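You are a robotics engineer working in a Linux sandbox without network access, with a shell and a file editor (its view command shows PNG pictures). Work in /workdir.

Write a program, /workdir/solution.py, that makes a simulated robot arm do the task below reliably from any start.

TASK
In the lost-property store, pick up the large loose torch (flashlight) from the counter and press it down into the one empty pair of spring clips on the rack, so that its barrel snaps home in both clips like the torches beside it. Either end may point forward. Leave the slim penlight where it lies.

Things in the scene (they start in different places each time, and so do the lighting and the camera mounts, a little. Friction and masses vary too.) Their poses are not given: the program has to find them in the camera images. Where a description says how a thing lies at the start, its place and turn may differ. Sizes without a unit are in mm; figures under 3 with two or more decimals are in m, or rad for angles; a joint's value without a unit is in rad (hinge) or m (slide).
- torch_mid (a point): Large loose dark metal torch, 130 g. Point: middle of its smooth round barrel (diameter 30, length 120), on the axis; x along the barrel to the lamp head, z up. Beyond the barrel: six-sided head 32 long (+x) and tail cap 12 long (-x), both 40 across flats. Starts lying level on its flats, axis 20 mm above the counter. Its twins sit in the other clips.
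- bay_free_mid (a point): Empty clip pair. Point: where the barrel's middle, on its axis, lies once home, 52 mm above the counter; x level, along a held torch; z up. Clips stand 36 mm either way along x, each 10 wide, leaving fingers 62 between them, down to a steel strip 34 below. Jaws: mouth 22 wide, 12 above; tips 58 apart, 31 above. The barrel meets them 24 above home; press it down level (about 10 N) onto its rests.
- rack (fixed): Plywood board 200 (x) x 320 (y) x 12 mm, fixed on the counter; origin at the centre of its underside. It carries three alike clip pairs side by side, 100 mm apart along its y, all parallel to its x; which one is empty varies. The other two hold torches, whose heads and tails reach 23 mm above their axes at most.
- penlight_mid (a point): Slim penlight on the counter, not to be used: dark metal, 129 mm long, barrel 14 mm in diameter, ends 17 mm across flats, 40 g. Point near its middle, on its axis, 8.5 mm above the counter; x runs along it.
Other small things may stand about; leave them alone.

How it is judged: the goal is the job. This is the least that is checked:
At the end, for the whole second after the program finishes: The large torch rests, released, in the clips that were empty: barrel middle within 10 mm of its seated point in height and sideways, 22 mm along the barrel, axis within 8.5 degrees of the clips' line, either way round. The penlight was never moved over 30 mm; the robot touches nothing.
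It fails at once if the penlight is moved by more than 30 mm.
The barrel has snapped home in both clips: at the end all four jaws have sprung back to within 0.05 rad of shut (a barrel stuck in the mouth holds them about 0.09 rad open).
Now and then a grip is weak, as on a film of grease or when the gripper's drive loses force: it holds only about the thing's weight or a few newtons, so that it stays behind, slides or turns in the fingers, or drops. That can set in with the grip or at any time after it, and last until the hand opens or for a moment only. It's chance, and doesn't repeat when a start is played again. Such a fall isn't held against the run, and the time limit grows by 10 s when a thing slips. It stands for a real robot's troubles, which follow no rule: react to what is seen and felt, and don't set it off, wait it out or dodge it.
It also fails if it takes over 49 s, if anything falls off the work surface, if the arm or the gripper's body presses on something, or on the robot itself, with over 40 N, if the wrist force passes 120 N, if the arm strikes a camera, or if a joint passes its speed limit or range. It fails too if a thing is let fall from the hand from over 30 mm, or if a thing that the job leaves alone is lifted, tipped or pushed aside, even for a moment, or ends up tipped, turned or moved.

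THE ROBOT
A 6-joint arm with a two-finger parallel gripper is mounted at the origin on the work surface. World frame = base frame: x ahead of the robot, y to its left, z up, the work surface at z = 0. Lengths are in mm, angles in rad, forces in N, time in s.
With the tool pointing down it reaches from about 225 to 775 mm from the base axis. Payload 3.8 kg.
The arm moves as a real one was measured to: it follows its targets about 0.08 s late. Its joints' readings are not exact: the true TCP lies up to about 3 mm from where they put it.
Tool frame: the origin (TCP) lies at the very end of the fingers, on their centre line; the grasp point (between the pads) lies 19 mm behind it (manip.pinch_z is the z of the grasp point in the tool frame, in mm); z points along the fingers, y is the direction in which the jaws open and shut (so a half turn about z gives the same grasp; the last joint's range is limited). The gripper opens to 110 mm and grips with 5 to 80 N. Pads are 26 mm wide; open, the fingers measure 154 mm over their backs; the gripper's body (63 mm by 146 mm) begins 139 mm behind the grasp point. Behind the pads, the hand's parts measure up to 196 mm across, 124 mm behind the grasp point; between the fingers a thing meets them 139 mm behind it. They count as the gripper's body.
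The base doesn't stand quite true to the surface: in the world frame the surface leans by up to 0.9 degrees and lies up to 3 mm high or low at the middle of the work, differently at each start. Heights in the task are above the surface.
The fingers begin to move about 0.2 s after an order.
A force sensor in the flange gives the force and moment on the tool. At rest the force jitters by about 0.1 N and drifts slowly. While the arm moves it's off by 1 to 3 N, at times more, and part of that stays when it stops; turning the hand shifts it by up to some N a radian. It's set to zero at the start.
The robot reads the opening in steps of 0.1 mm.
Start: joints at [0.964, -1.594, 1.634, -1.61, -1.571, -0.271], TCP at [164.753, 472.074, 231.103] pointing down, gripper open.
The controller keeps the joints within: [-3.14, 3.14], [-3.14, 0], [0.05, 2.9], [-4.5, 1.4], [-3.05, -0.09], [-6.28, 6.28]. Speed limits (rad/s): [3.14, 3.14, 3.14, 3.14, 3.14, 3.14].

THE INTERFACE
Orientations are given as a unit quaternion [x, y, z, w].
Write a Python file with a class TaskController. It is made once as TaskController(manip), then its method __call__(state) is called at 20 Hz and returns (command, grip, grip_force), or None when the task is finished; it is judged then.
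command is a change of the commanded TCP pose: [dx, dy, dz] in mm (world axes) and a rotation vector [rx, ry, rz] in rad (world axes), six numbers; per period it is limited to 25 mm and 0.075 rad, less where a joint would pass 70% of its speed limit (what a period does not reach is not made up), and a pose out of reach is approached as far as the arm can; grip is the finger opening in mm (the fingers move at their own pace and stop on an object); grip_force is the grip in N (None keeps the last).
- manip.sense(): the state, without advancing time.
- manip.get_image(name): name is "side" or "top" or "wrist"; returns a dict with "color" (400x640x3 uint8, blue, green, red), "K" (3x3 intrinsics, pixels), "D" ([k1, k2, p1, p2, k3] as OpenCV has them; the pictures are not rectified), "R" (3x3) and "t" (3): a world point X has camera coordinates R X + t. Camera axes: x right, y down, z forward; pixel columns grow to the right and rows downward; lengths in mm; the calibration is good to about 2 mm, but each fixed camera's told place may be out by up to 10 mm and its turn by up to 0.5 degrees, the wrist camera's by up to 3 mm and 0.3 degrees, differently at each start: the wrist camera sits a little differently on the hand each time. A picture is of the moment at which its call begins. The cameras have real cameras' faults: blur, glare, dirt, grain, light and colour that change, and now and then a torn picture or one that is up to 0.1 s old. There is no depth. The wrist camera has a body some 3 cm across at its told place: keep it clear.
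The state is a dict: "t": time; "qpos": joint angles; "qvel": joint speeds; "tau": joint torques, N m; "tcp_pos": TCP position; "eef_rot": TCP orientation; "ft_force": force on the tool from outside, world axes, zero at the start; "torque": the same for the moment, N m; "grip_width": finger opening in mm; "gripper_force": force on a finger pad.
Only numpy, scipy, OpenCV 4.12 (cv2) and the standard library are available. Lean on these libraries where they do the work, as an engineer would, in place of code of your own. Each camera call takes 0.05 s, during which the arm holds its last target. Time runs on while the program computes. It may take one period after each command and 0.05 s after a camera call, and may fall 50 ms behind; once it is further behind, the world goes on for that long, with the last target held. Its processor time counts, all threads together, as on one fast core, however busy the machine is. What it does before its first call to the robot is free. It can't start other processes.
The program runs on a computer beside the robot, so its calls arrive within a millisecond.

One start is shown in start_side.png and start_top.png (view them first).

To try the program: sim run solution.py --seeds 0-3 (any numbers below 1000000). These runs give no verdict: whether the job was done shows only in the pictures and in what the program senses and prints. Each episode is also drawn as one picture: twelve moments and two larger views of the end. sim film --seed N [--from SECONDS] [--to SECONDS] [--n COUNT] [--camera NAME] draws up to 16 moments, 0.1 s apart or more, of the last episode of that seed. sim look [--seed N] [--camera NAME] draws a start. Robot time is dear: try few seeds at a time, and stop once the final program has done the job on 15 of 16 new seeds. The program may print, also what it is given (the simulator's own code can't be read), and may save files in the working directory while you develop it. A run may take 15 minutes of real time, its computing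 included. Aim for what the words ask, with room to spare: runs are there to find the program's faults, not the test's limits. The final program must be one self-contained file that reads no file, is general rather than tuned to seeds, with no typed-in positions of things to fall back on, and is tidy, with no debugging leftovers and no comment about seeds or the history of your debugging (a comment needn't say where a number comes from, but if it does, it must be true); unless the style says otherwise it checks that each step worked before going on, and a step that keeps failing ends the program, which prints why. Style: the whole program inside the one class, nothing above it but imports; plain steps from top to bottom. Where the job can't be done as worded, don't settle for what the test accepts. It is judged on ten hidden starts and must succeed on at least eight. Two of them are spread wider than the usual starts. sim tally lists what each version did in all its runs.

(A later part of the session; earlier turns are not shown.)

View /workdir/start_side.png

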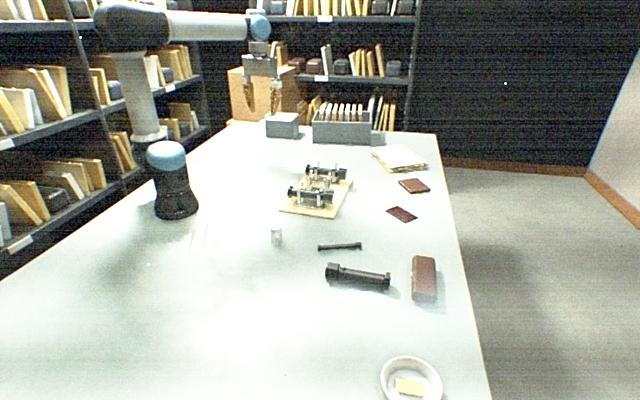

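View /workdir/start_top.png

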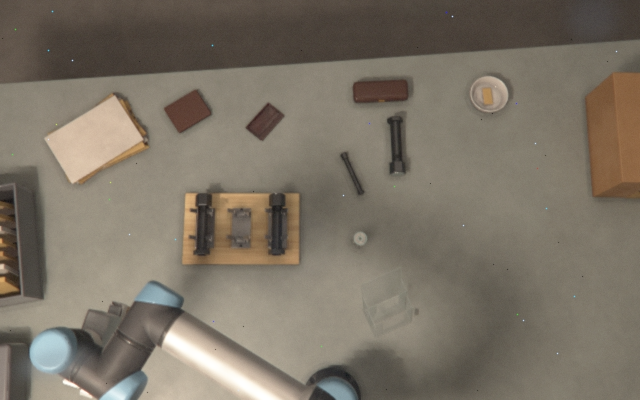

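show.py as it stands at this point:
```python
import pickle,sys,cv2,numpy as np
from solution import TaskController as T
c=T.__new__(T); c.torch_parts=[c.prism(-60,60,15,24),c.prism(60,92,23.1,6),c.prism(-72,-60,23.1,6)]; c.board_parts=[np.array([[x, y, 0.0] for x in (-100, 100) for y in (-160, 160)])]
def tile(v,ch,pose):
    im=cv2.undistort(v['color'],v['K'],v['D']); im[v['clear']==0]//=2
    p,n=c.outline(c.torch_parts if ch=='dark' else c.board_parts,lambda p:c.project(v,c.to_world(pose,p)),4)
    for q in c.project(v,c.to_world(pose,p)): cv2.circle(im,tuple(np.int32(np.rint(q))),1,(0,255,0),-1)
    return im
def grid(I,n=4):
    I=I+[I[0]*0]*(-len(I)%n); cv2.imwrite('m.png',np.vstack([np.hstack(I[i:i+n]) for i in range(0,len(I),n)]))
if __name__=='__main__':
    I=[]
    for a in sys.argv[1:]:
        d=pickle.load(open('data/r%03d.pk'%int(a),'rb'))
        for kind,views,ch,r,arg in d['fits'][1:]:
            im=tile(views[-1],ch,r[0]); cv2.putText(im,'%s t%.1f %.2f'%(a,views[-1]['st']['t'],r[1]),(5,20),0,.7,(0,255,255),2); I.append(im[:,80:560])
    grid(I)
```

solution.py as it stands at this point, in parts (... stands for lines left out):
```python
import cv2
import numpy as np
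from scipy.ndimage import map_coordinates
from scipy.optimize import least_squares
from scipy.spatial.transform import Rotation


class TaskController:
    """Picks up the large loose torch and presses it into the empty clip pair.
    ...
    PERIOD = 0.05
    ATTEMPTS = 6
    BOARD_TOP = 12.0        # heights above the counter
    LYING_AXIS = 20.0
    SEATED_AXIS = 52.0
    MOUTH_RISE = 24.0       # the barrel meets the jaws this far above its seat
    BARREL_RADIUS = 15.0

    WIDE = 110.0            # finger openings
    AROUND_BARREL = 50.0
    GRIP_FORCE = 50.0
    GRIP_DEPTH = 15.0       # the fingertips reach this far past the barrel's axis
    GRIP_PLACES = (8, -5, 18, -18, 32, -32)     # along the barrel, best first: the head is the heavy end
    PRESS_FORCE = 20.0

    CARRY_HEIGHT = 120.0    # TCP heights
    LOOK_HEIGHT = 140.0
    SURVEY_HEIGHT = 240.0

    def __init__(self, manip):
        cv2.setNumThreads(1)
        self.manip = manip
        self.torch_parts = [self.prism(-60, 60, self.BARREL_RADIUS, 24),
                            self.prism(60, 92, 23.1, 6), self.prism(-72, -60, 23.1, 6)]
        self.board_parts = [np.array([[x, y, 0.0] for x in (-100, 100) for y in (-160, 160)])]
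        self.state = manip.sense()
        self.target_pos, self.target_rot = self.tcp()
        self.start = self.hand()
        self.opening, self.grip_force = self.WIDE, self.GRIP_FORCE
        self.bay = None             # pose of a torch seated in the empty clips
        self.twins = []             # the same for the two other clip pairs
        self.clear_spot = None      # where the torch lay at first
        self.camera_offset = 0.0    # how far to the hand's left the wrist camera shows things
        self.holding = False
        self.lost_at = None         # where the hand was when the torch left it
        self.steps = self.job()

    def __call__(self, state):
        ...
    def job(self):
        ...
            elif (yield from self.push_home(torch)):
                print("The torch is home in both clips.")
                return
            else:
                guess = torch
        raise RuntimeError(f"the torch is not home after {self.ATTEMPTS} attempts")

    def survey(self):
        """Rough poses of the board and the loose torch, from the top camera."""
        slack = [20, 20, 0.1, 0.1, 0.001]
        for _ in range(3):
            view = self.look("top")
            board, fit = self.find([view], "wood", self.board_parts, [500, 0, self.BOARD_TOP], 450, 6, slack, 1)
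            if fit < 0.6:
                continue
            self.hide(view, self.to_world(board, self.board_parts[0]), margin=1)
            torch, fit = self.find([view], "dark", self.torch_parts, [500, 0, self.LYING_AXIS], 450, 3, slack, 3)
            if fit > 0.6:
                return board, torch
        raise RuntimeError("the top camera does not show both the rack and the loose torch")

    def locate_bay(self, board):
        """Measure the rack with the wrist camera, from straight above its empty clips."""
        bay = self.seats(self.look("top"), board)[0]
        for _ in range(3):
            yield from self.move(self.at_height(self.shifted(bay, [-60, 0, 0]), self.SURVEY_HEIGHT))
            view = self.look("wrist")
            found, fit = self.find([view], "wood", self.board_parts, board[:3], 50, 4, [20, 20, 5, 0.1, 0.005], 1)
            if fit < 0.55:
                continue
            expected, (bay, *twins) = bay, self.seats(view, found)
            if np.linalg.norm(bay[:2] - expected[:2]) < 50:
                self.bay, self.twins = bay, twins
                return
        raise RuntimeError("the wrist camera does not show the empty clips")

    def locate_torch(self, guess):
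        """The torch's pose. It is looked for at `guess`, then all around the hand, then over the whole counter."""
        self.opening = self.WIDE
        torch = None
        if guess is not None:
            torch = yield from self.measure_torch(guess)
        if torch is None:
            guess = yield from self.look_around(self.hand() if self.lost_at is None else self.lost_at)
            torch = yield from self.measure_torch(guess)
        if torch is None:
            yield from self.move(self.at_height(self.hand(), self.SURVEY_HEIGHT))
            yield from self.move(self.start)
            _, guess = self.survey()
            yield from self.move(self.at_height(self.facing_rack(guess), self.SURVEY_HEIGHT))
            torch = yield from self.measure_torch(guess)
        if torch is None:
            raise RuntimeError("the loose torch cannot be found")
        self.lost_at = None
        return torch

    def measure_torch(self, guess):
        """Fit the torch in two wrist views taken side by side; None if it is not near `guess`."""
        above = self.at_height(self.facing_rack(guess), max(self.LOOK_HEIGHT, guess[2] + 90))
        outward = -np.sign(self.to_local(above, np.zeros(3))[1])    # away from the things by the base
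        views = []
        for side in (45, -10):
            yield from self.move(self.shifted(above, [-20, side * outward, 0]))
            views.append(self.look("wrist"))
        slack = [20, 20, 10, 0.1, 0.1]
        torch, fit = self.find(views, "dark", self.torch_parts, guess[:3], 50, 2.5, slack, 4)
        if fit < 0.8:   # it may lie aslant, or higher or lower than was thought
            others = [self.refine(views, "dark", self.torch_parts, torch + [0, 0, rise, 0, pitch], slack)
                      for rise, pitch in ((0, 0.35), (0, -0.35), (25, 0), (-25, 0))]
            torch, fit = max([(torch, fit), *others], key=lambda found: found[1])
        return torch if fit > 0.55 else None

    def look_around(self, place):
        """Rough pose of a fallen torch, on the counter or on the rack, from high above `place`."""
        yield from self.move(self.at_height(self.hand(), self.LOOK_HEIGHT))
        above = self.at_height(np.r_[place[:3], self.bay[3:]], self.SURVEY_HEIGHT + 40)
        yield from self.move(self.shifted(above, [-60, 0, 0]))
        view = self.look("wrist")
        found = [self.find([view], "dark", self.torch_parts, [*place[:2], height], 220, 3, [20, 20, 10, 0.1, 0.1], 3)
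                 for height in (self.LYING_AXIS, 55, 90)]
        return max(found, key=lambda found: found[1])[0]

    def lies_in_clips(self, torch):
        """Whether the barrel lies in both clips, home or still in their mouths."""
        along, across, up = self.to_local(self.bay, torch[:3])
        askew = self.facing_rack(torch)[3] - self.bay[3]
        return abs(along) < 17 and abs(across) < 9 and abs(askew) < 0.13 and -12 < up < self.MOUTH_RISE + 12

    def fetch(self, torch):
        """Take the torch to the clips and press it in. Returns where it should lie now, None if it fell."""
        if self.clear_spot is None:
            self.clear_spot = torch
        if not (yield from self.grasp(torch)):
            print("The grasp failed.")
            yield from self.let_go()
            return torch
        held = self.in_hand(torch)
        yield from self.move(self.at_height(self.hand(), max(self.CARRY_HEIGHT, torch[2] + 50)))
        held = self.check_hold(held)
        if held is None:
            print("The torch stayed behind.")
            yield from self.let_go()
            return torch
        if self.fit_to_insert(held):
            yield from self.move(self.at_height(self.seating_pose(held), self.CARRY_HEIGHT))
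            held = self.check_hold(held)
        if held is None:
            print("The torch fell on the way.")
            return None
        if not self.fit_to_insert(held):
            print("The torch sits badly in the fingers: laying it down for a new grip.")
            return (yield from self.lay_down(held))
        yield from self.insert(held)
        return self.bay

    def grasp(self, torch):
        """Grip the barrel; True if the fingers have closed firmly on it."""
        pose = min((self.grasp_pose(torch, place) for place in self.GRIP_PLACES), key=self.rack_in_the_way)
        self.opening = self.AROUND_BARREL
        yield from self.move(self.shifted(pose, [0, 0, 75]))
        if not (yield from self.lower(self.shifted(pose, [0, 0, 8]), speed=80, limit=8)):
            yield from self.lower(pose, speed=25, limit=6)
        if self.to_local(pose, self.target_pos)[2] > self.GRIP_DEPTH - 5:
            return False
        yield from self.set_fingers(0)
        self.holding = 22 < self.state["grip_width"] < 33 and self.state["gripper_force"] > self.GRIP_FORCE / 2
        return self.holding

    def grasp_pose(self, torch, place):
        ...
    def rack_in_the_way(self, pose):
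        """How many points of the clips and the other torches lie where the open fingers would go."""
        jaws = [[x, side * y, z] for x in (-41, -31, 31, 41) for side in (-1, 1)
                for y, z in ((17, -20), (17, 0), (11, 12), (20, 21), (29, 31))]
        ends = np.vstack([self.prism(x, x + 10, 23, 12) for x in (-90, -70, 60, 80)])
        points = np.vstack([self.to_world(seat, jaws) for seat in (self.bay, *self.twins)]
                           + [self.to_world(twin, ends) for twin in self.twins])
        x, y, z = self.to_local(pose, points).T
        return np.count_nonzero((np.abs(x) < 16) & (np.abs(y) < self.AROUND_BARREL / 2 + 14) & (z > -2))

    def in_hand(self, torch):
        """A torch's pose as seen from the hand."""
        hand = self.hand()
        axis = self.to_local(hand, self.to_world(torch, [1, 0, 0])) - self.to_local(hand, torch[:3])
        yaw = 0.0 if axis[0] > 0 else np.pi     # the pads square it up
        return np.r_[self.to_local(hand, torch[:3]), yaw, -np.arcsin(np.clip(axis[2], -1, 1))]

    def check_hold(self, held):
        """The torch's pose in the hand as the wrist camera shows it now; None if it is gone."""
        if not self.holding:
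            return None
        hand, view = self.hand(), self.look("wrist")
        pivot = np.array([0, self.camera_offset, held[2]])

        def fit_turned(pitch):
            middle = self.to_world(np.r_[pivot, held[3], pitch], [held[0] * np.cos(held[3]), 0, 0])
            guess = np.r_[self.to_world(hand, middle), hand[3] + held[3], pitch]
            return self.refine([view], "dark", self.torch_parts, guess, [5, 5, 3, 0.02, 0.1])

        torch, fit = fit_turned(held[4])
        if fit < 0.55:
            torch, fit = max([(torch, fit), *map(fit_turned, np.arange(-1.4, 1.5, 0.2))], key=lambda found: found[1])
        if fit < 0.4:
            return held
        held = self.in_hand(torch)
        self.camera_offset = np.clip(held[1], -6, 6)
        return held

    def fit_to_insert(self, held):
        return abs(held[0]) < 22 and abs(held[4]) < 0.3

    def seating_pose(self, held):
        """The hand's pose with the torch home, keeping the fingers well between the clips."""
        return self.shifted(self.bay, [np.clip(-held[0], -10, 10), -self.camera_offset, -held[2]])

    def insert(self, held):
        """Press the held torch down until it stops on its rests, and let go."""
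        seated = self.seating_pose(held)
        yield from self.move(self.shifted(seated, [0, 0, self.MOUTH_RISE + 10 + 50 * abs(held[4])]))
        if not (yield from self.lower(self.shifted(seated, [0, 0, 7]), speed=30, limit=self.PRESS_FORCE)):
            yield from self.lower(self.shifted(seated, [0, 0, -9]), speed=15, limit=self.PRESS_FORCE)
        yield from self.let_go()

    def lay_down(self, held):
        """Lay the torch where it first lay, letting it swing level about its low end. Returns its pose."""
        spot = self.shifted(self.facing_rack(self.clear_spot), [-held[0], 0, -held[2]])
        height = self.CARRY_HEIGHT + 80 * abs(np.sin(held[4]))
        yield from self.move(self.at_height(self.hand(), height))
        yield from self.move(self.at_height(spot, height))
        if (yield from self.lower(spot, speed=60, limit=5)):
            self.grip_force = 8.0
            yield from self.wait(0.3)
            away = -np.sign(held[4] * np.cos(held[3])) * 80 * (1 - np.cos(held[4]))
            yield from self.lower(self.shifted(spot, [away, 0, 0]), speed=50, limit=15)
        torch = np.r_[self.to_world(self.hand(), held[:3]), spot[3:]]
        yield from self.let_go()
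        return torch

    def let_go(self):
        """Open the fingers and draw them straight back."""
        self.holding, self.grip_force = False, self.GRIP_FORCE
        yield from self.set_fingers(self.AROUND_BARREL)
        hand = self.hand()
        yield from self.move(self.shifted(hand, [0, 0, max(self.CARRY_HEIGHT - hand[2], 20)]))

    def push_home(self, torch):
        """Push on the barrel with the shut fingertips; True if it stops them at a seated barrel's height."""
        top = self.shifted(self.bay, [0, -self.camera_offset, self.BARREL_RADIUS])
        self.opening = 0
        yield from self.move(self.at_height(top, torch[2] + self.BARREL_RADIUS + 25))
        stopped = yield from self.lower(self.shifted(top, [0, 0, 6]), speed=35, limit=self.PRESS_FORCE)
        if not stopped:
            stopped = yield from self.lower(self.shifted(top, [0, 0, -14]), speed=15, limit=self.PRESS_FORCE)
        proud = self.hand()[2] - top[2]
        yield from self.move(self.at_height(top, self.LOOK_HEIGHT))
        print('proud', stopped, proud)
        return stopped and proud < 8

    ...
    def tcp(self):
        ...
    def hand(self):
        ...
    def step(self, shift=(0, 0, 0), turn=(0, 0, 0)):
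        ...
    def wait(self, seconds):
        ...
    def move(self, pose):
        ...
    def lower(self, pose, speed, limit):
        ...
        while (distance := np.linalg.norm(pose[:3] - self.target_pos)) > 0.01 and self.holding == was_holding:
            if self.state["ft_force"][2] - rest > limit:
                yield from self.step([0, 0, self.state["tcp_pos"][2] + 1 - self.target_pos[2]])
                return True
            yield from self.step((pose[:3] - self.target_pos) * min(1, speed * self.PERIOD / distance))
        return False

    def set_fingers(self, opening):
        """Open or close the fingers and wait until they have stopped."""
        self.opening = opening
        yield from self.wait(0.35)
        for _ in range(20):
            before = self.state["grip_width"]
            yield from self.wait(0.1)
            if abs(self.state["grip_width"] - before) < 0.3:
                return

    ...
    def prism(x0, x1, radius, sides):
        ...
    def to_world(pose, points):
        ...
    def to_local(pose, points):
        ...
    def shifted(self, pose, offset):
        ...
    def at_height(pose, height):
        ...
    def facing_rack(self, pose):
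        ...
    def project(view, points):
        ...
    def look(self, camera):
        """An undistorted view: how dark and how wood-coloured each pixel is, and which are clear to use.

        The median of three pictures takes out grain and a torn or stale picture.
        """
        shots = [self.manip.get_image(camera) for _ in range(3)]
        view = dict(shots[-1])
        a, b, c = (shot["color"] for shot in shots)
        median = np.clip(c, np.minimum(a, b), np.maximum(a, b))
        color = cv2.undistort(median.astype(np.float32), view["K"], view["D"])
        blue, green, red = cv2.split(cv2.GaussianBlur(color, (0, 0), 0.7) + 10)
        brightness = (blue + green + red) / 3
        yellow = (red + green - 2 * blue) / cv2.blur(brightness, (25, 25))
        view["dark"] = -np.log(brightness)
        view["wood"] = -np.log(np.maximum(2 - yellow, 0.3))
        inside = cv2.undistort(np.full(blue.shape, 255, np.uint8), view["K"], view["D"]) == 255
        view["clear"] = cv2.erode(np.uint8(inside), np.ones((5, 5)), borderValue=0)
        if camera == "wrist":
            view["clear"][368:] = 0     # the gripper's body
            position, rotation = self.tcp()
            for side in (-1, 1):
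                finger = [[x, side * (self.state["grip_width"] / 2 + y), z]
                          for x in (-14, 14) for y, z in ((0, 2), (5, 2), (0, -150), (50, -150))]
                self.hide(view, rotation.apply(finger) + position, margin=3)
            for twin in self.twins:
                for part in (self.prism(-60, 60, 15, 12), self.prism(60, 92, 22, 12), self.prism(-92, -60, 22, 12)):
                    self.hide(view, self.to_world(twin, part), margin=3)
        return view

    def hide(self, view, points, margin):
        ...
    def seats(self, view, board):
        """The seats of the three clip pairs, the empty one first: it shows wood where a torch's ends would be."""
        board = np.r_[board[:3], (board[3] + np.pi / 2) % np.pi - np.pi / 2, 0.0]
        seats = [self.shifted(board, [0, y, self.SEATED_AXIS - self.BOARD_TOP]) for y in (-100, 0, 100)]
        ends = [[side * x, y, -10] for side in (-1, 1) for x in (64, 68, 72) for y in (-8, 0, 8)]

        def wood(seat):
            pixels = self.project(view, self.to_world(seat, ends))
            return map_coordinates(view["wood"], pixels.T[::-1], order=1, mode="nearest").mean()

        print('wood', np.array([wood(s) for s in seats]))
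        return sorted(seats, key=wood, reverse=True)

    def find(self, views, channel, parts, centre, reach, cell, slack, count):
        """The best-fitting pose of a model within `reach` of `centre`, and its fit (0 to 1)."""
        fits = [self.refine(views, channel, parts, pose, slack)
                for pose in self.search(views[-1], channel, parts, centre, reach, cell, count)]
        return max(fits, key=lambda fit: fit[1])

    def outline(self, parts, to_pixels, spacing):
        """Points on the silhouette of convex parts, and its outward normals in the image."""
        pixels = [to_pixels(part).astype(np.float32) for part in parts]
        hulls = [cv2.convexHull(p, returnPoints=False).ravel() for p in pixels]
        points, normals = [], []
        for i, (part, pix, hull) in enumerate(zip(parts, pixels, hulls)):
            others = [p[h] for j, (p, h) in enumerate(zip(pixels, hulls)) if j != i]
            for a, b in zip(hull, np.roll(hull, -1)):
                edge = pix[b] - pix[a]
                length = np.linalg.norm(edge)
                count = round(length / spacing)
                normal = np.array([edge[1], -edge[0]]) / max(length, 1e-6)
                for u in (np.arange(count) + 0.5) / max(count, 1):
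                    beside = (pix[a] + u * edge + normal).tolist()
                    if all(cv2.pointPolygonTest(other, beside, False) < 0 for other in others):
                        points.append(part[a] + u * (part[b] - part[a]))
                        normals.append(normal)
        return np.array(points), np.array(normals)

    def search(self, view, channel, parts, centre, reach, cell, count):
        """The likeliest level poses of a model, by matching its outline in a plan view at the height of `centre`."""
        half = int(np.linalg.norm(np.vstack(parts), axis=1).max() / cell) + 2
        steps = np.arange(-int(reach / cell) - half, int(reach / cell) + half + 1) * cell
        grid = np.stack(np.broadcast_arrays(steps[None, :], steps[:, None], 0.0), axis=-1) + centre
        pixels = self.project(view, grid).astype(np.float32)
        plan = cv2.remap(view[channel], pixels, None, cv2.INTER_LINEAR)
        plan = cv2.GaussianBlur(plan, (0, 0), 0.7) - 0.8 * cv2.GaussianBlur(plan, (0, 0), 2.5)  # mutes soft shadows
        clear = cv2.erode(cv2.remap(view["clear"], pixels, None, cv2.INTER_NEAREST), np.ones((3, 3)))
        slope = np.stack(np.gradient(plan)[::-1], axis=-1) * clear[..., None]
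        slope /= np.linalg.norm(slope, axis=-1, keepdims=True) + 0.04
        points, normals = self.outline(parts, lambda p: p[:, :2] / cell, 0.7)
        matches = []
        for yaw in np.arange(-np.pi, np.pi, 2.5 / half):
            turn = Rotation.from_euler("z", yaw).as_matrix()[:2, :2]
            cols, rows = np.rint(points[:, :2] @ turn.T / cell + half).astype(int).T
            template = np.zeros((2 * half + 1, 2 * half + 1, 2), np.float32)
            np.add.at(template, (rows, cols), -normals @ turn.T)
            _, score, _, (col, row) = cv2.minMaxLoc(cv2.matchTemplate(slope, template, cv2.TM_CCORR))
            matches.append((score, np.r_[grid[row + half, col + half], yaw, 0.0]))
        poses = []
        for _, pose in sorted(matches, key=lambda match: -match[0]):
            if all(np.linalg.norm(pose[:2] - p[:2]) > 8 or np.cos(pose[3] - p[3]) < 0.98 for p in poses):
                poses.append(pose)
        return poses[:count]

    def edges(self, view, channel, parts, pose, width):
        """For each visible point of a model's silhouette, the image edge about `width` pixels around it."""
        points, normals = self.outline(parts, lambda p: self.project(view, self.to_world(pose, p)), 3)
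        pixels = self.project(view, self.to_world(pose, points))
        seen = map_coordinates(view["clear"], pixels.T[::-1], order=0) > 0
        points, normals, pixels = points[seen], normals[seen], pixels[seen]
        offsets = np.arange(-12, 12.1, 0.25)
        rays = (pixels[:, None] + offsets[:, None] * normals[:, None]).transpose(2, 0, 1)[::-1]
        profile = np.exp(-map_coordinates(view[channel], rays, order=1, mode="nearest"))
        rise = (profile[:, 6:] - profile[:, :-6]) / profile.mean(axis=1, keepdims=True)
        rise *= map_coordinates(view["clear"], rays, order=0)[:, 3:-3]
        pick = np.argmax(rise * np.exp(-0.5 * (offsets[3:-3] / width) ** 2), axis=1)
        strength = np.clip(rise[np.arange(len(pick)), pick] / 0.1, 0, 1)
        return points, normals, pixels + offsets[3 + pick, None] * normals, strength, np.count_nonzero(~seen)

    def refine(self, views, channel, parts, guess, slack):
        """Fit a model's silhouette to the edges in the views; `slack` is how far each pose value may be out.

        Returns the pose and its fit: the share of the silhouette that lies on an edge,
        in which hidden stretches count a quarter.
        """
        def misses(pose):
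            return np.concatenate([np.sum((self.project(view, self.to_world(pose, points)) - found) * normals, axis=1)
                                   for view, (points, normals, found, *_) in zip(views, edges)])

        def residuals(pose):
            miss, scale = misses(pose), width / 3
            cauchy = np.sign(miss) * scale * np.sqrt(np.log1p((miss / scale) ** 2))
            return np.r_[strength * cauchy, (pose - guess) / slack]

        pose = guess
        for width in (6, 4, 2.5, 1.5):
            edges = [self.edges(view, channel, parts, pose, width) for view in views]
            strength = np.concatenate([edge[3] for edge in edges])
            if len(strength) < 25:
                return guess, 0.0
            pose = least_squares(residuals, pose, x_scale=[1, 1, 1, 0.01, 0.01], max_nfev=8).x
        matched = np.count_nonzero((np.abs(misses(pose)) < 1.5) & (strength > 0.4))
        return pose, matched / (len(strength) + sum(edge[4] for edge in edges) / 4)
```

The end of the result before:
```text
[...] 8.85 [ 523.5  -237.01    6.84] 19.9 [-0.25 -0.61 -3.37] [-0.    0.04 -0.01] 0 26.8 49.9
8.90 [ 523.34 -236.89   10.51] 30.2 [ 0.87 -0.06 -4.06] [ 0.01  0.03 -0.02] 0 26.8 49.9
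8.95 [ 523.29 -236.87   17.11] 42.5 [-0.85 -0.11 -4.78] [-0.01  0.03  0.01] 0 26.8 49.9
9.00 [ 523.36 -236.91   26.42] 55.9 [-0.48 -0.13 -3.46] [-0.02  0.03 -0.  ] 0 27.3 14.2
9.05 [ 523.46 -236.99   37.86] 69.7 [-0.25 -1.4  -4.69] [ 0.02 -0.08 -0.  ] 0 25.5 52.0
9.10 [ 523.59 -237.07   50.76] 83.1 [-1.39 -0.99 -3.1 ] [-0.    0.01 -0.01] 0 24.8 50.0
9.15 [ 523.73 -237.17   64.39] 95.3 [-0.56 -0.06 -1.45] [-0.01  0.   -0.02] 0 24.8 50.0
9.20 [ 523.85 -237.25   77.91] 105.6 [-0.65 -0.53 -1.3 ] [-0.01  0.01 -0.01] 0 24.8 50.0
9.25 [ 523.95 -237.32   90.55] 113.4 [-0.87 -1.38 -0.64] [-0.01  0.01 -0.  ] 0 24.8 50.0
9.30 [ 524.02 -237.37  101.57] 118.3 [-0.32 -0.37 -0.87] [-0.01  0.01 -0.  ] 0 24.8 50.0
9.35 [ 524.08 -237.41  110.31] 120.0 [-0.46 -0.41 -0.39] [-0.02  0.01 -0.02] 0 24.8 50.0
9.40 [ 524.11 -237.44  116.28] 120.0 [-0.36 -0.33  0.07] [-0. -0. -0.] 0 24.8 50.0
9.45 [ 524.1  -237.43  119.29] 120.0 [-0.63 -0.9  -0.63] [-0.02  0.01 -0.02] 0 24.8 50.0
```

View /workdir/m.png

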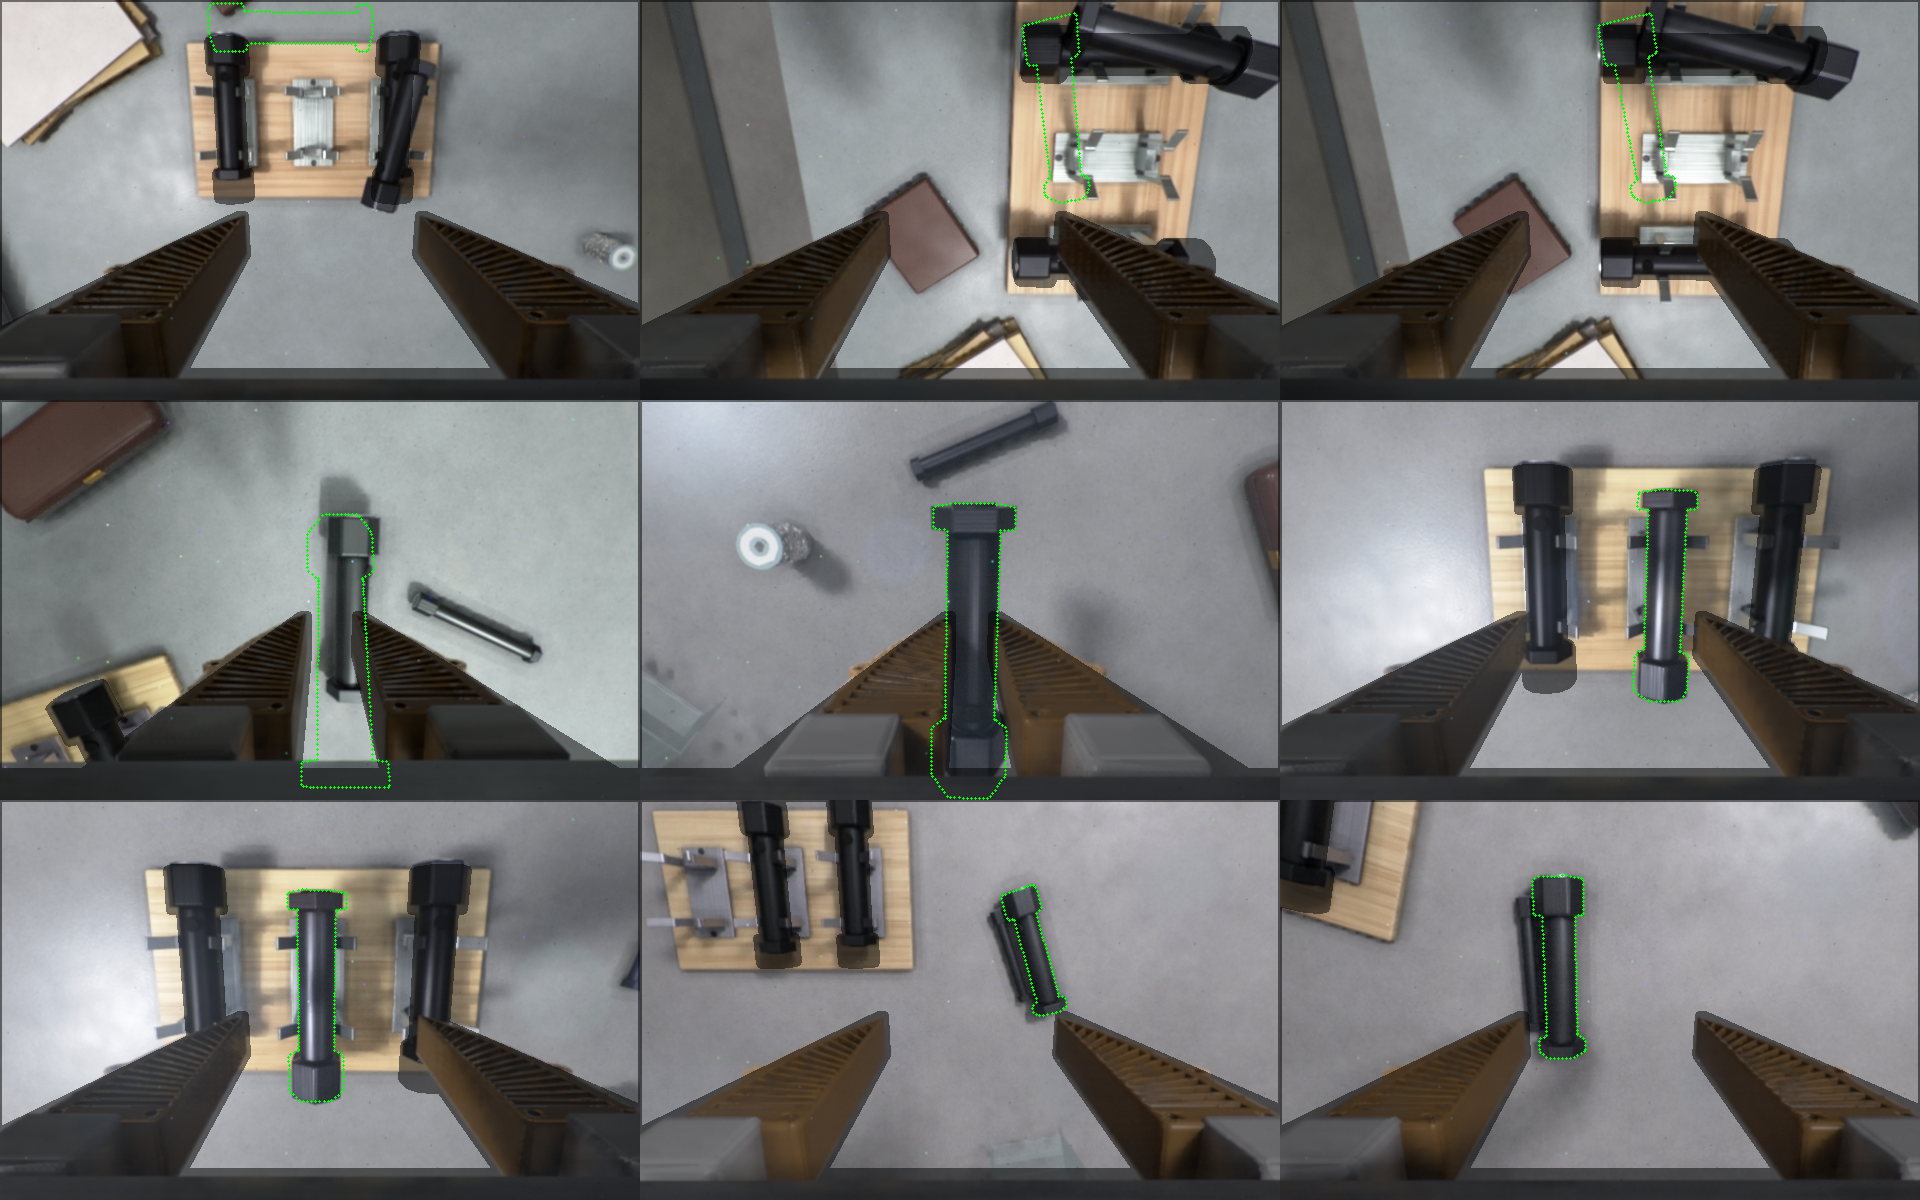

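```bash
cd /workdir; python3 - <<'E'
import pickle,glob
from show import *
np.set_printoptions(precision=2,suppress=True)
for f in sorted(glob.glob('data/r*.pk')):
    L=pickle.load(open(f,'rb'))['log']; on=False; ev=[]
    for st,_,o in L:
        if o==0 and st['gripper_force']>45: on=True
        if o!=0: on=False
        if on and st['gripper_force']<45: ev.append((round(st['t'],2),round(st['grip_width'],1),round(st['gripper_force'],1)))
    if ev: print(f,len(ev),ev[:5])
d=pickle.load(open('data/r19387.pk','rb'))
def unhide(v):
    v=dict(v); v['dark']=v['dark'].astype(np.float32); v['clear']=v['clear'].copy(); v['clear'][4:212,4:-4]=1; return v
F=[f for f in d['fits'] if abs(f[1][-1]['st']['t']-13.5)<.3]; v=unhide(F[0][1][0]); I=[]; R=[]
for h in (20,55,90):
    for p in c.search(v,'dark',c.torch_parts,[590,130,h],220,3,6):
        q,fit=c.refine([v],'dark',c.torch_parts,p,[20,20,10,.1,.1]); print(h,p,c.to_local(d['bay'],q[:3]),q[3:],round(fit,2)); R.append((fit,q))
R.sort(key=lambda r:-r[0])
I=[cv2.resize(tile(v,'dark',q)[:240,160:480],None,fx=1.5,fy=1.5) for _,q in R[:12]]
grid(I,4)
E
```

View /workdir/m.png

```text
data/r19387.pk 15 [(11.3, 32.2, 0.0), (11.35, 34.7, 0.0), (11.4, 35.5, 0.0), (11.45, 35.8, 0.0), (11.5, 36.0, 0.0)]
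data/r20275.pk 44 [(9.0, 27.3, 14.2), (12.45, 28.1, 6.6), (12.5, 29.3, 1.7), (12.55, 29.6, 0.6), (12.6, 29.7, 0.7)]
data/r22798.pk 35 [(10.54, 32.2, 0.0), (10.59, 34.7, 0.0), (10.64, 35.5, 0.0), (10.69, 35.8, 0.0), (10.74, 36.0, 0.0)]
data/r66849.pk 79 [(9.27, 28.9, 3.2), (9.32, 29.6, 0.8), (9.37, 29.9, 0.2), (9.42, 29.9, 0.1), (9.47, 30.0, 0.0)]
20 [731.   247.    20.     1.48   0.  ] [112.78 -21.45 -32.32] [1.46 0.11] 0.34
20 [734.   268.    20.    -1.63   0.  ] [113.49  -1.04 -36.08] [-1.66 -0.06] 0.31
20 [611.   136.    20.     2.84   0.  ] [   2.58 -142.73  -37.3 ] [ 2.79 -0.08] 0.72
20 [593.   142.    20.    -0.34   0.  ] [ -18.77 -136.05  -31.77] [-0.3  -0.06] 0.67
20 [656.   172.    20.     2.77   0.  ] [  44.74 -104.36  -40.8 ] [2.81 0.19] 0.63
20 [560.   160.    20.    -0.41   0.  ] [ -49.41 -121.63  -43.82] [-0.4  -0.06] 0.67
55 [728.   292.    55.    -1.63   0.  ] [105.7   19.71   4.31] [-1.65  0.05] 0.36
55 [725.   271.    55.     1.48   0.  ] [99.91 -8.12 33.48] [ 1.49 -0.  ] 0.4
55 [596.   175.    55.     2.84   0.  ] [ -13.56 -103.16    7.7 ] [2.84 0.08] 0.89
55 [725.  268.   55.   -1.7   0. ] [106.78   3.91  -1.82] [-1.67 -0.12] 0.29
55 [620.   166.    55.    -0.34   0.  ] [   8.94 -109.49    4.87] [-0.36  0.21] 0.75
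55 [725.  250.   55.    1.4   0. ] [100.46  -9.41  30.8 ] [1.48 0.03] 0.39
90 [719.   283.    90.    -1.63   0.  ] [99.14 11.9  37.72] [-1.65  0.02] 0.42
90 [602.   181.    90.     2.84   0.  ] [ -6.1  -98.92  34.07] [2.83 0.  ] 0.86
90 [719.   289.    90.     1.56   0.  ] [99.55 18.44 35.11] [ 1.5  -0.07] 0.29
90 [716.  250.   90.   -1.7   0. ] [ 97.1  -14.54  47.42] [-1.65  0.03] 0.31
90 [719.   259.    90.     1.48   0.  ] [97.99 -8.19 43.27] [1.47 0.1 ] 0.4
90 [611.   178.    90.    -0.34   0.  ] [   0.45 -102.16   27.05] [-0.34  0.11] 0.77
```

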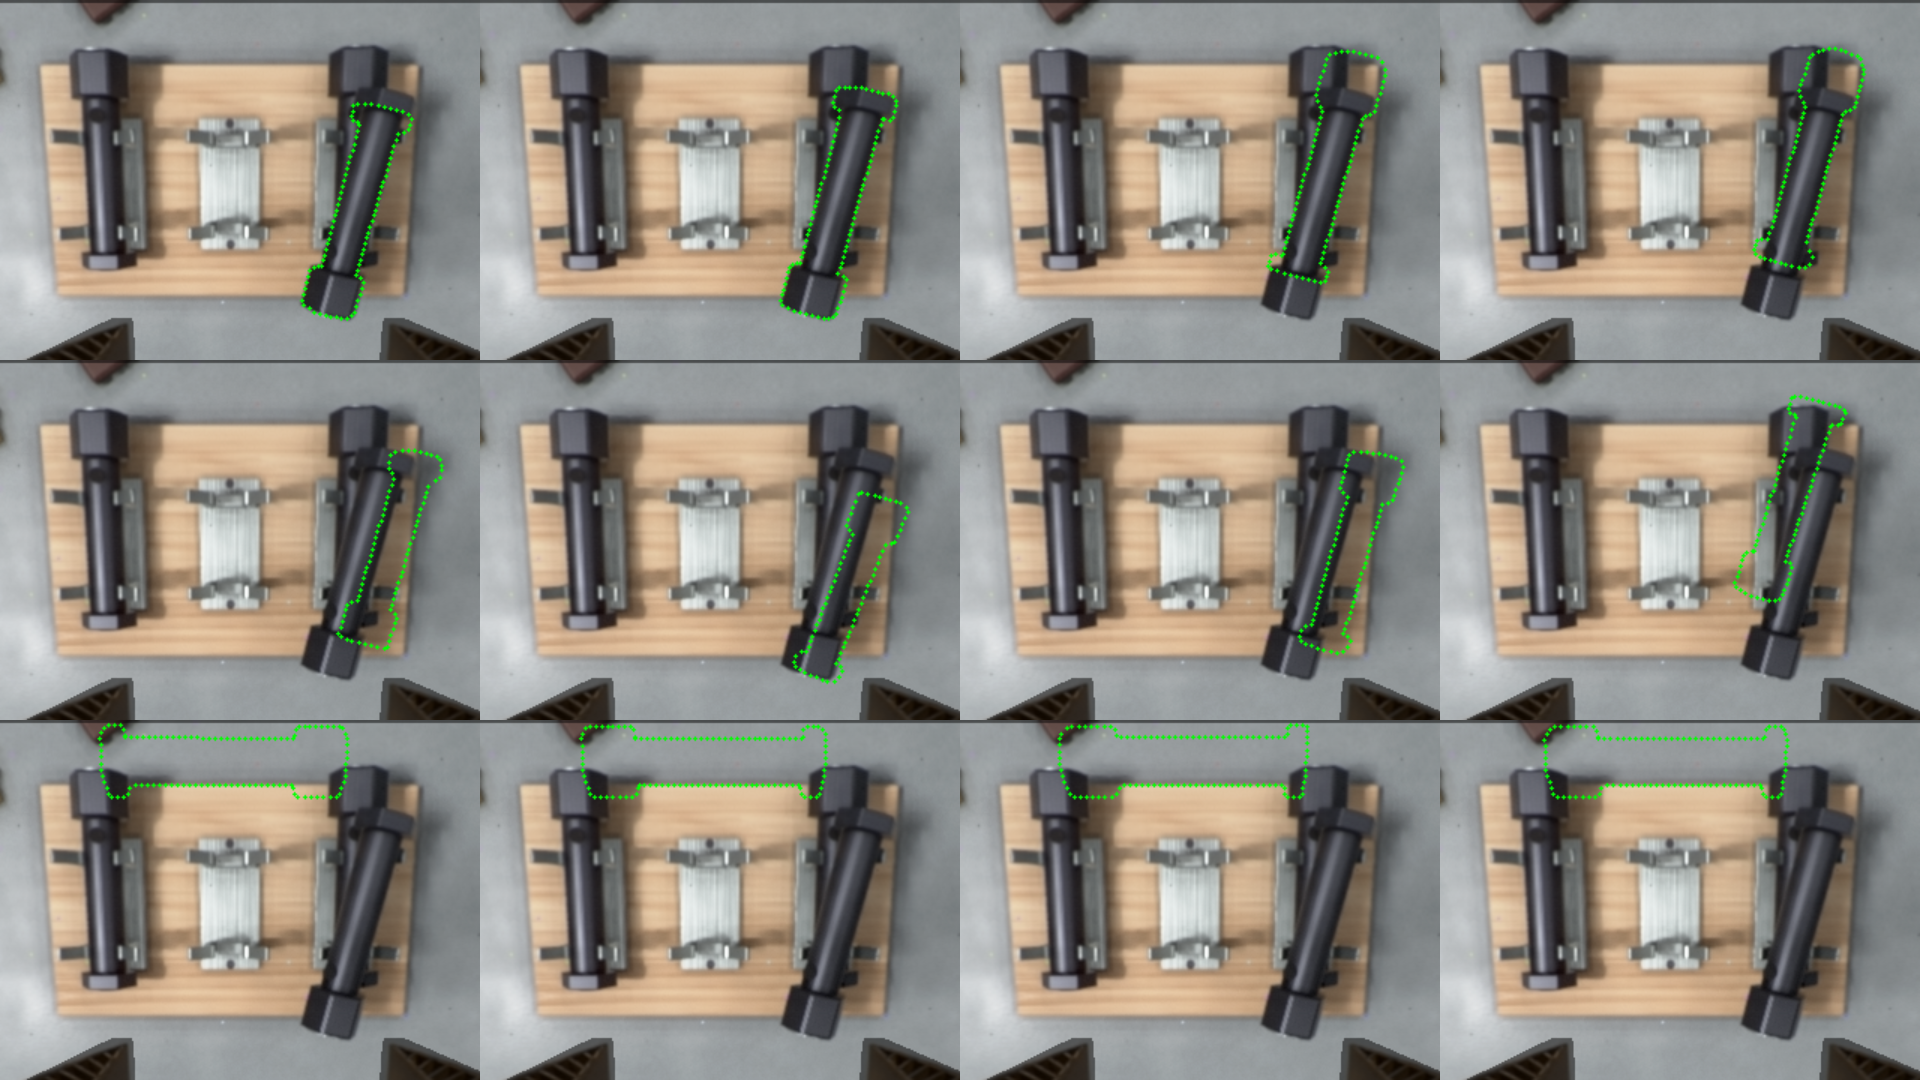

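```bash
cd /workdir; cat > edit2.py <<'E'
s=open('solution.py').read()
def rep(a,b):
    global s
    assert s.count(a)==1,(s.count(a),a); s=s.replace(a,b)
def between(a,b,new):
    global s
    i=s.index(a); j=s.index(b,i); s=s[:i]+new+s[j:]
rep("from scipy.ndimage import map_coordinates","from scipy.ndimage import map_coordinates, maximum_filter")
rep("""    AROUND_BARREL = 50.0
""","""    AROUND_BARREL = 50.0
    SNUG = 40.0             # for a new grip, once the wrist camera's sideways error is known
""")
rep("""        self.holding = False
        self.lost_at""","""        self.grasp_opening = self.AROUND_BARREL
        self.holding = False
        self.lost_at""")
between("    def survey(","    def lies_in_clips",'''    def survey(self):
        """Rough poses of the board and the loose torch, from the top camera."""
        ahead, slack = [500, 0], [20, 20, 0.1, 0.1, 0.001]     # the search spans all the arm's reach ahead
        for _ in range(3):
            view = self.look("top")
            board, fit = self.find_board(view, [*ahead, self.BOARD_TOP], 450, 6, slack)
            if fit < 0.5:
                continue
            self.hide(view, self.to_world(board, self.board_parts[0]), margin=1)
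            guesses = self.search(view, "dark", self.torch_parts, [*ahead, self.LYING_AXIS], 450, 3)
            torch, fit = self.best_torch([view], guesses, slack)
            if fit > 0.5:
                return board, torch
        raise RuntimeError("the top camera does not show both the rack and the loose torch")

    def locate_bay(self, board):
        """Measure the rack with the wrist camera, from straight above its empty clips."""
        bay = self.seats(self.look("top"), board)[0]
        for _ in range(3):
            yield from self.move(self.at_height(self.shifted(bay, [-60, 0, 0]), self.SURVEY_HEIGHT))
            view = self.look("wrist")
            found, fit = self.find_board(view, board[:3], 50, 4, self.SLACK * [1, 1, 0.5, 1, 0.05])
            if fit < 0.5:
                continue
            expected, (bay, *twins) = bay, self.seats(view, found)
            if np.linalg.norm(bay[:2] - expected[:2]) < 50:
                self.bay, self.twins = bay, twins
                return
        raise RuntimeError("the wrist camera does not show the empty clips")

    def locate_torch(self, guess):
        """The torch's pose. It is looked for at `guess`, then all around the hand, then over the whole counter."""
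        self.opening = self.WIDE
        torch = yield from self.measure_torch(guess)
        if torch is None:
            guess = yield from self.look_around(self.hand() if self.lost_at is None else self.lost_at)
            torch = yield from self.measure_torch(guess)
        if torch is None:
            yield from self.move(self.at_height(self.hand(), self.SURVEY_HEIGHT))
            yield from self.move(self.start)
            _, guess = self.survey()
            yield from self.move(self.at_height(self.facing_rack(guess), self.SURVEY_HEIGHT))
            torch = yield from self.measure_torch(guess)
        if torch is None:
            raise RuntimeError("the loose torch cannot be found")
        self.lost_at = None
        return torch

    def measure_torch(self, guess):
        """Fit the torch in two wrist views taken side by side; None if it is not near `guess`."""
        if guess is None:
            return None
        above = self.at_height(self.facing_rack(guess), max(self.LOOK_HEIGHT, guess[2] + 90))
        outward = np.copysign(1, -self.to_local(above, np.zeros(3))[1])     # away from the things by the base
        views = []
        for side in (45, -10):
            yield from self.move(self.shifted(above, [-20, side * outward, 0]))
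            views.append(self.look("wrist"))
        guesses = self.search(views[-1], "dark", self.torch_parts, guess[:3], 50, 2.5)
        torch, fit = self.best_torch(views, guesses, self.SLACK)
        if fit < 0.85:      # it may lie aslant, or higher or lower than was thought
            changes = [[0, 0, rise, 0, pitch] for rise in (-25, 0, 25) for pitch in (-0.3, 0, 0.3)]
            torch, fit = self.best_torch(views, [guess, *(torch + changes)], self.SLACK, count=10)
        return torch if fit > 0.5 else None

    def look_around(self, place):
        """Rough pose of a fallen torch, on the counter or on the rack, from high above `place`; None if unseen."""
        yield from self.move(self.at_height(self.hand(), self.LOOK_HEIGHT))
        above = self.at_height(np.r_[place[:3], self.bay[3:]], self.SURVEY_HEIGHT + 40)
        yield from self.move(self.shifted(above, [-60, 0, 0]))
        view = self.look("wrist")
        found = []
        for height in (self.LYING_AXIS, self.SEATED_AXIS, self.SEATED_AXIS + 40):
            guesses = self.search(view, "dark", self.torch_parts, [*place[:2], height], 240, 3)
            found.append(self.best_torch([view], guesses, self.SLACK, count=6))
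        torch, fit = max(found, key=lambda pose_and_fit: pose_and_fit[1])
        return torch if fit > 0.4 else None

''')
rep("""    SURVEY_HEIGHT = 240.0
""","""    SURVEY_HEIGHT = 240.0

    SLACK = np.array([20, 20, 10, 0.1, 0.1])    # how far a rough pose may be out
""")
between("    def fetch(","    def grasp(",'''    def fetch(self, torch):
        """Take the torch to the clips and press it in. Returns where it should lie now, None if it fell."""
        if self.clear_spot is None:
            self.clear_spot = torch
        if not (yield from self.grasp(torch)):
            print("The grasp failed.")
            yield from self.let_go()
            return torch
        held = self.in_hand(torch)
        yield from self.move(self.at_height(self.hand(), max(self.CARRY_HEIGHT, torch[2] + 50)))
        held = self.check_hold(held)
        if not self.holding:
            print("The torch stayed behind.")
            return torch
        sound = self.grips_firmly() and self.sits_well(held)
        if sound:
            yield from self.move(self.at_height(self.seating_pose(held), self.CARRY_HEIGHT))
            held = self.check_hold(held)
            if not self.holding:
                print("The torch fell on the way.")
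                return None
        if not (sound and self.sits_well(held)):
            print("The torch is badly held: laying it down for a new grip.")
            return (yield from self.lay_down(held))
        yield from self.insert(held)
        return self.bay

''')
rep("""        self.opening = self.AROUND_BARREL
        yield from self.move(self.shifted(pose, [0, 0, 75]))""","""        self.opening = self.grasp_opening
        yield from self.move(self.shifted(pose, [0, 0, 75]))""")
rep("speed=80, limit=8","speed=65, limit=8")
rep("""        self.holding = 22 < self.state["grip_width"] < 33 and self.state["gripper_force"] > self.GRIP_FORCE / 2
        return self.holding
""","""        self.holding = 22 < self.state["grip_width"] < 33 and self.grips_firmly()
        return self.holding

    def grips_firmly(self):
        return self.state["gripper_force"] > self.GRIP_FORCE / 2
""")
rep("np.abs(y) < self.AROUND_BARREL / 2 + 14","np.abs(y) < self.grasp_opening / 2 + 14")
between("    def check_hold(","    def seating_pose",'''    def check_hold(self, held):
        """The torch's pose in the hand as the wrist camera shows it now; `held` if that is unclear."""
        if not self.holding:
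            return held
        hand, view = self.hand(), self.look("wrist")
        slack = [5, 5, 3, 0.02, 0.1]

        def swung(pitch):
            pivot = np.r_[self.to_world(hand, [0, self.camera_offset, held[2]]), hand[3] + held[3], pitch]
            return self.shifted(pivot, [held[0] * np.cos(held[3]), 0, 0])

        torch, fit = self.best_torch([view], [swung(held[4])], slack)
        if fit < 0.6:
            torch, fit = self.best_torch([view], map(swung, np.linspace(-1.4, 1.4, 15)), slack, count=15)
        seen = self.in_hand(torch)
        if fit < 0.4 or abs(seen[1]) > 7:
            return held
        if abs(seen[4]) < 0.15:     # the pads centre the barrel, so what is seen aside is the camera's error
            self.camera_offset, self.grasp_opening = seen[1], self.SNUG
        return seen

    @staticmethod
    def sits_well(held):
        return abs(held[0]) < 22 and abs(held[4]) < 0.3

''')
between("    def insert(","    def let_go",'''    def insert(self, held):
        """Press the held torch down until it stops on its rests, and let go."""
        seated = self.seating_pose(held)
        yield from self.move(self.at_height(seated, self.CARRY_HEIGHT))
        yield from self.press(seated, stages=((self.MOUTH_RISE + 10 + 50 * abs(held[4]), 80), (7, 30), (-9, 15)))
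        yield from self.let_go()

    def lay_down(self, held):
        """Lay the torch where it first lay, letting it swing level about its low end. Returns its rough pose."""
        spot = self.shifted(self.facing_rack(self.clear_spot), [-held[0], 0, -held[2]])
        height = self.CARRY_HEIGHT + 60 * abs(np.sin(held[4]))
        yield from self.move(self.at_height(self.hand(), height))
        yield from self.move(self.at_height(spot, height))
        if not self.holding:
            return None
        if (yield from self.lower(spot, speed=50, limit=5)):
            self.grip_force = 8.0
            yield from self.wait(0.3)
            away = -np.sign(held[4] * np.cos(held[3])) * 80 * (1 - np.cos(held[4]))
            yield from self.lower(self.shifted(spot, [away, 0, 0]), speed=50, limit=15)
        torch = np.r_[self.to_world(self.hand(), held[:3])[:2], self.clear_spot[2:]]
        yield from self.let_go()
        return torch

''')
between("        stopped = yield from self.lower(self.shifted(top, [0, 0, 6])","        proud =",'''        stopped = yield from self.press(top, stages=((6, 35), (-14, 15)))
''')
rep('''    def set_fingers(''','''    def press(self, pose, stages):
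        """Go down in stages of (height above `pose`, speed). True if the hand meets a firm stop."""
        was_holding = self.holding
        for height, speed in stages:
            if (yield from self.lower(self.shifted(pose, [0, 0, height]), speed, self.PRESS_FORCE)):
                return True
            if self.holding != was_holding:
                break
        return False

    def set_fingers(''')
between("            for twin in self.twins:\n                for part","        return view","")
between("    def find(","    def outline",'''    def find_board(self, view, centre, reach, cell, slack):
        """The board's pose within `reach` of `centre`, and its fit."""
        guess = next(self.search(view, "wood", self.board_parts, centre, reach, cell))
        return self.refine([view], "wood", self.board_parts, guess, slack)

    def best_torch(self, views, guesses, slack, count=4):
        """The best fit of the loose torch, starting from the first `count` guesses that could be it."""
        fits = [self.refine(views, "dark", self.torch_parts, guess, slack)
                for guess in islice(filter(self.could_be_loose, guesses), count)]
        fits = [(pose, fit) for pose, fit in fits if self.could_be_loose(pose)]
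        return max(fits, key=lambda pose_and_fit: pose_and_fit[1], default=(np.zeros(5), 0.0))

    def could_be_loose(self, torch):
        """False for a pose out of reach, or one that only matches a torch in the other clips."""
        for twin in self.twins:
            near = np.all(np.abs(self.to_local(twin, torch[:3])) < [60, 10, 20])
            if near and abs(np.sin(torch[3] - twin[3])) < 0.12:
                return False
        return 225 < np.hypot(*torch[:2]) < 800

''')
rep("import cv2\n","from itertools import islice\n\nimport cv2\n")
rep('''    def search(self, view, channel, parts, centre, reach, cell, count):
        """The likeliest level poses of a model, by matching its outline in a plan view at the height of `centre`."""''','''    def search(self, view, channel, parts, centre, reach, cell):
        """Level poses of a model, likeliest first, by matching its outline in a plan view at `centre`'s height."""''')
between("            _, score, _, (col, row)","    def edges(",'''            scores = cv2.matchTemplate(slope, template, cv2.TM_CCORR)
            rows, cols = np.nonzero(scores == maximum_filter(scores, 15))
            matches += [(scores[rows[i], cols[i]], np.r_[grid[rows[i] + half, cols[i] + half], yaw, 0.0])
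                        for i in np.argsort(scores[rows, cols])[-4:]]
        poses = []
        for _, pose in sorted(matches, key=lambda match: -match[0]):
            if all(np.linalg.norm(pose[:2] - p[:2]) > 10 or np.cos(pose[3] - p[3]) < 0.98 for p in poses):
                poses.append(pose)
                yield pose

''')
rep("pick] / 0.1, 0, 1)","pick] / 0.15, 0, 1)")
rep("matched = np.count_nonzero((np.abs(misses(pose)) < 1.5) & (strength > 0.4))","matched = strength[np.abs(misses(pose)) < 1.5].sum()")
rep("lies on an edge,","lies on a clear edge,")
rep("        print('proud', stopped, proud)\n","")
rep("        print('wood', np.array([wood(s) for s in seats]))\n","")
open('solution.py','w').write(s)
w=open('wrap.txt').read()
i=w.index("    def find("); j=w.index("    def check_hold")
w=w[:i]+'''    def find_board(s, v, *a, **k):
        r = super().find_board(v, *a, **k); s.rec('find',[v],'wood',r,a); return r
    def best_torch(s, views, g, *a, **k):
        r = super().best_torch(views, g, *a, **k); s.rec('find',views,'dark',r,a); return r
'''+w[j:]
open('wrap.txt','w').write(w)
E
python3 edit2.py; cat > t3.py <<'E'
import pickle,glob,time
from show import *
np.set_printoptions(precision=2,suppress=True)
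c.twins=[]
for f in sorted(glob.glob('data/r?????.pk')):
    d=pickle.load(open(f,'rb')); o=[]
    for kind,V,ch,r,arg in d['fits'][:7]:
        for v in V: v[ch]=v[ch].astype(np.float32)
        o.append(c.refine(V,ch,c.torch_parts if ch=='dark' else c.board_parts,r[0],[5,5,1,.1,.01])[1])
    V=d['fits'][1][1]; t=time.time()
    G=list(__import__('itertools').islice(c.search(V[0],'dark',c.torch_parts,[500,0,20],450,3),40)); t=time.time()-t
    p=d['fits'][1][3][0]; wrong=[g for g in G if np.linalg.norm(g[:2]-p[:2])>80]
    print(f,np.array(o),'first ok',np.linalg.norm(G[0][:2]-p[:2])<25,'best wrong',c.best_torch(V,wrong,[20,20,.1,.1,.001]),round(t,2))
E
OMP_NUM_THREADS=1 python3 t3.py
```

```text
data/r16692.pk [0.   0.96 0.71 0.98 0.81 0.77 0.94] first ok True best wrong (array([ 722.08, -183.56,   20.  ,   -1.48,    0.  ]), np.float64(0.7010392789487485)) 0.7
data/r19387.pk [0.   0.93 0.62 1.   0.81 0.3  0.31] first ok True best wrong (array([ 525.66, -310.19,   20.  ,    3.03,    0.  ]), np.float64(0.5591023763020834)) 0.72
data/r19391.pk [0.   0.93 0.62 1.   0.81 0.81 0.94] first ok True best wrong (array([ 525.66, -310.19,   20.  ,    3.03,    0.  ]), np.float64(0.5591023763020834)) 0.72
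data/r20274.pk [0.   0.98 0.58 0.97 0.8  0.8  0.94] first ok True best wrong (array([210.76, 337.48,  20.  ,   0.97,   0.  ]), np.float64(0.634965351649693)) 0.73
data/r20275.pk [0.   0.98 0.59 0.97 0.74 0.73 0.82] first ok True best wrong (array([210.76, 337.48,  20.  ,   0.97,   0.  ]), np.float64(0.634965351649693)) 0.7
data/r22798.pk [0.   0.92 0.53 0.99 0.84 0.95 0.95] first ok True best wrong (array([185.52, 438.32,  20.  ,   2.4 ,   0.  ]), np.float64(0.5432397206624349)) 0.69
data/r22819.pk [0.   0.92 0.53 0.99 0.84 0.84 0.93] first ok True best wrong (array([185.52, 438.32,  20.  ,   2.4 ,   0.  ]), np.float64(0.5432397206624349)) 0.72
data/r36215.pk [0.   0.99 0.79 1.   0.82 0.81 0.94] first ok True best wrong (array([204.88, 343.51,  20.  ,   0.97,  -0.  ]), np.float64(0.6082480858112204)) 0.71
data/r60498.pk [0.   0.74 0.64 0.96 0.72 0.74 0.91] first ok True best wrong (array([241.1 , 432.45,  20.  ,  -1.81,  -0.  ]), np.float64(0.4816028225806452)) 0.7
data/r61625.pk [0.   0.89 0.5  0.89 0.86 0.86 0.93] first ok False best wrong (array([ 748.  , -203.95,   20.  ,   -1.66,   -0.  ]), np.float64(0.8259373071058741)) 0.71
data/r64625.pk [0.   0.99 0.59 0.99 0.85 0.85 0.96] first ok True best wrong (array([146.36, 398.65,  20.  ,   0.96,  -0.  ]), np.float64(0.5229601037913355)) 0.7
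data/r66003.pk [0.   1.   0.6  0.94 0.76 0.8  0.95] first ok True best wrong (array([174.12, 339.23,  20.  ,  -2.18,  -0.  ]), np.float64(0.5964945384434291)) 0.71
data/r66844.pk [0.   0.98 0.76 0.98 0.82 0.82 0.94] first ok True best wrong (array([189.65, 335.47,  20.  ,   0.97,  -0.  ]), np.float64(0.5967440605163574)) 0.7
data/r66849.pk [0.   0.98 0.76 0.98 0.38 0.09 0.23] first ok True best wrong (array([189.65, 335.47,  20.  ,   0.97,  -0.  ]), np.float64(0.5967440605163574)) 0.72
data/r96326.pk [0.   0.88 0.75 0.98 0.74 0.74 0.93] first ok True best wrong (array([188.89, 443.95,  20.  ,  -0.72,   0.  ]), np.float64(0.5924409230550131)) 0.73
data/r99040.pk [0.   0.98 0.71 0.98 0.84 0.84 0.97] first ok True best wrong (array([184.13, 350.39,  20.  ,  -2.22,   0.  ]), np.float64(0.6575012888227191)) 0.73
```

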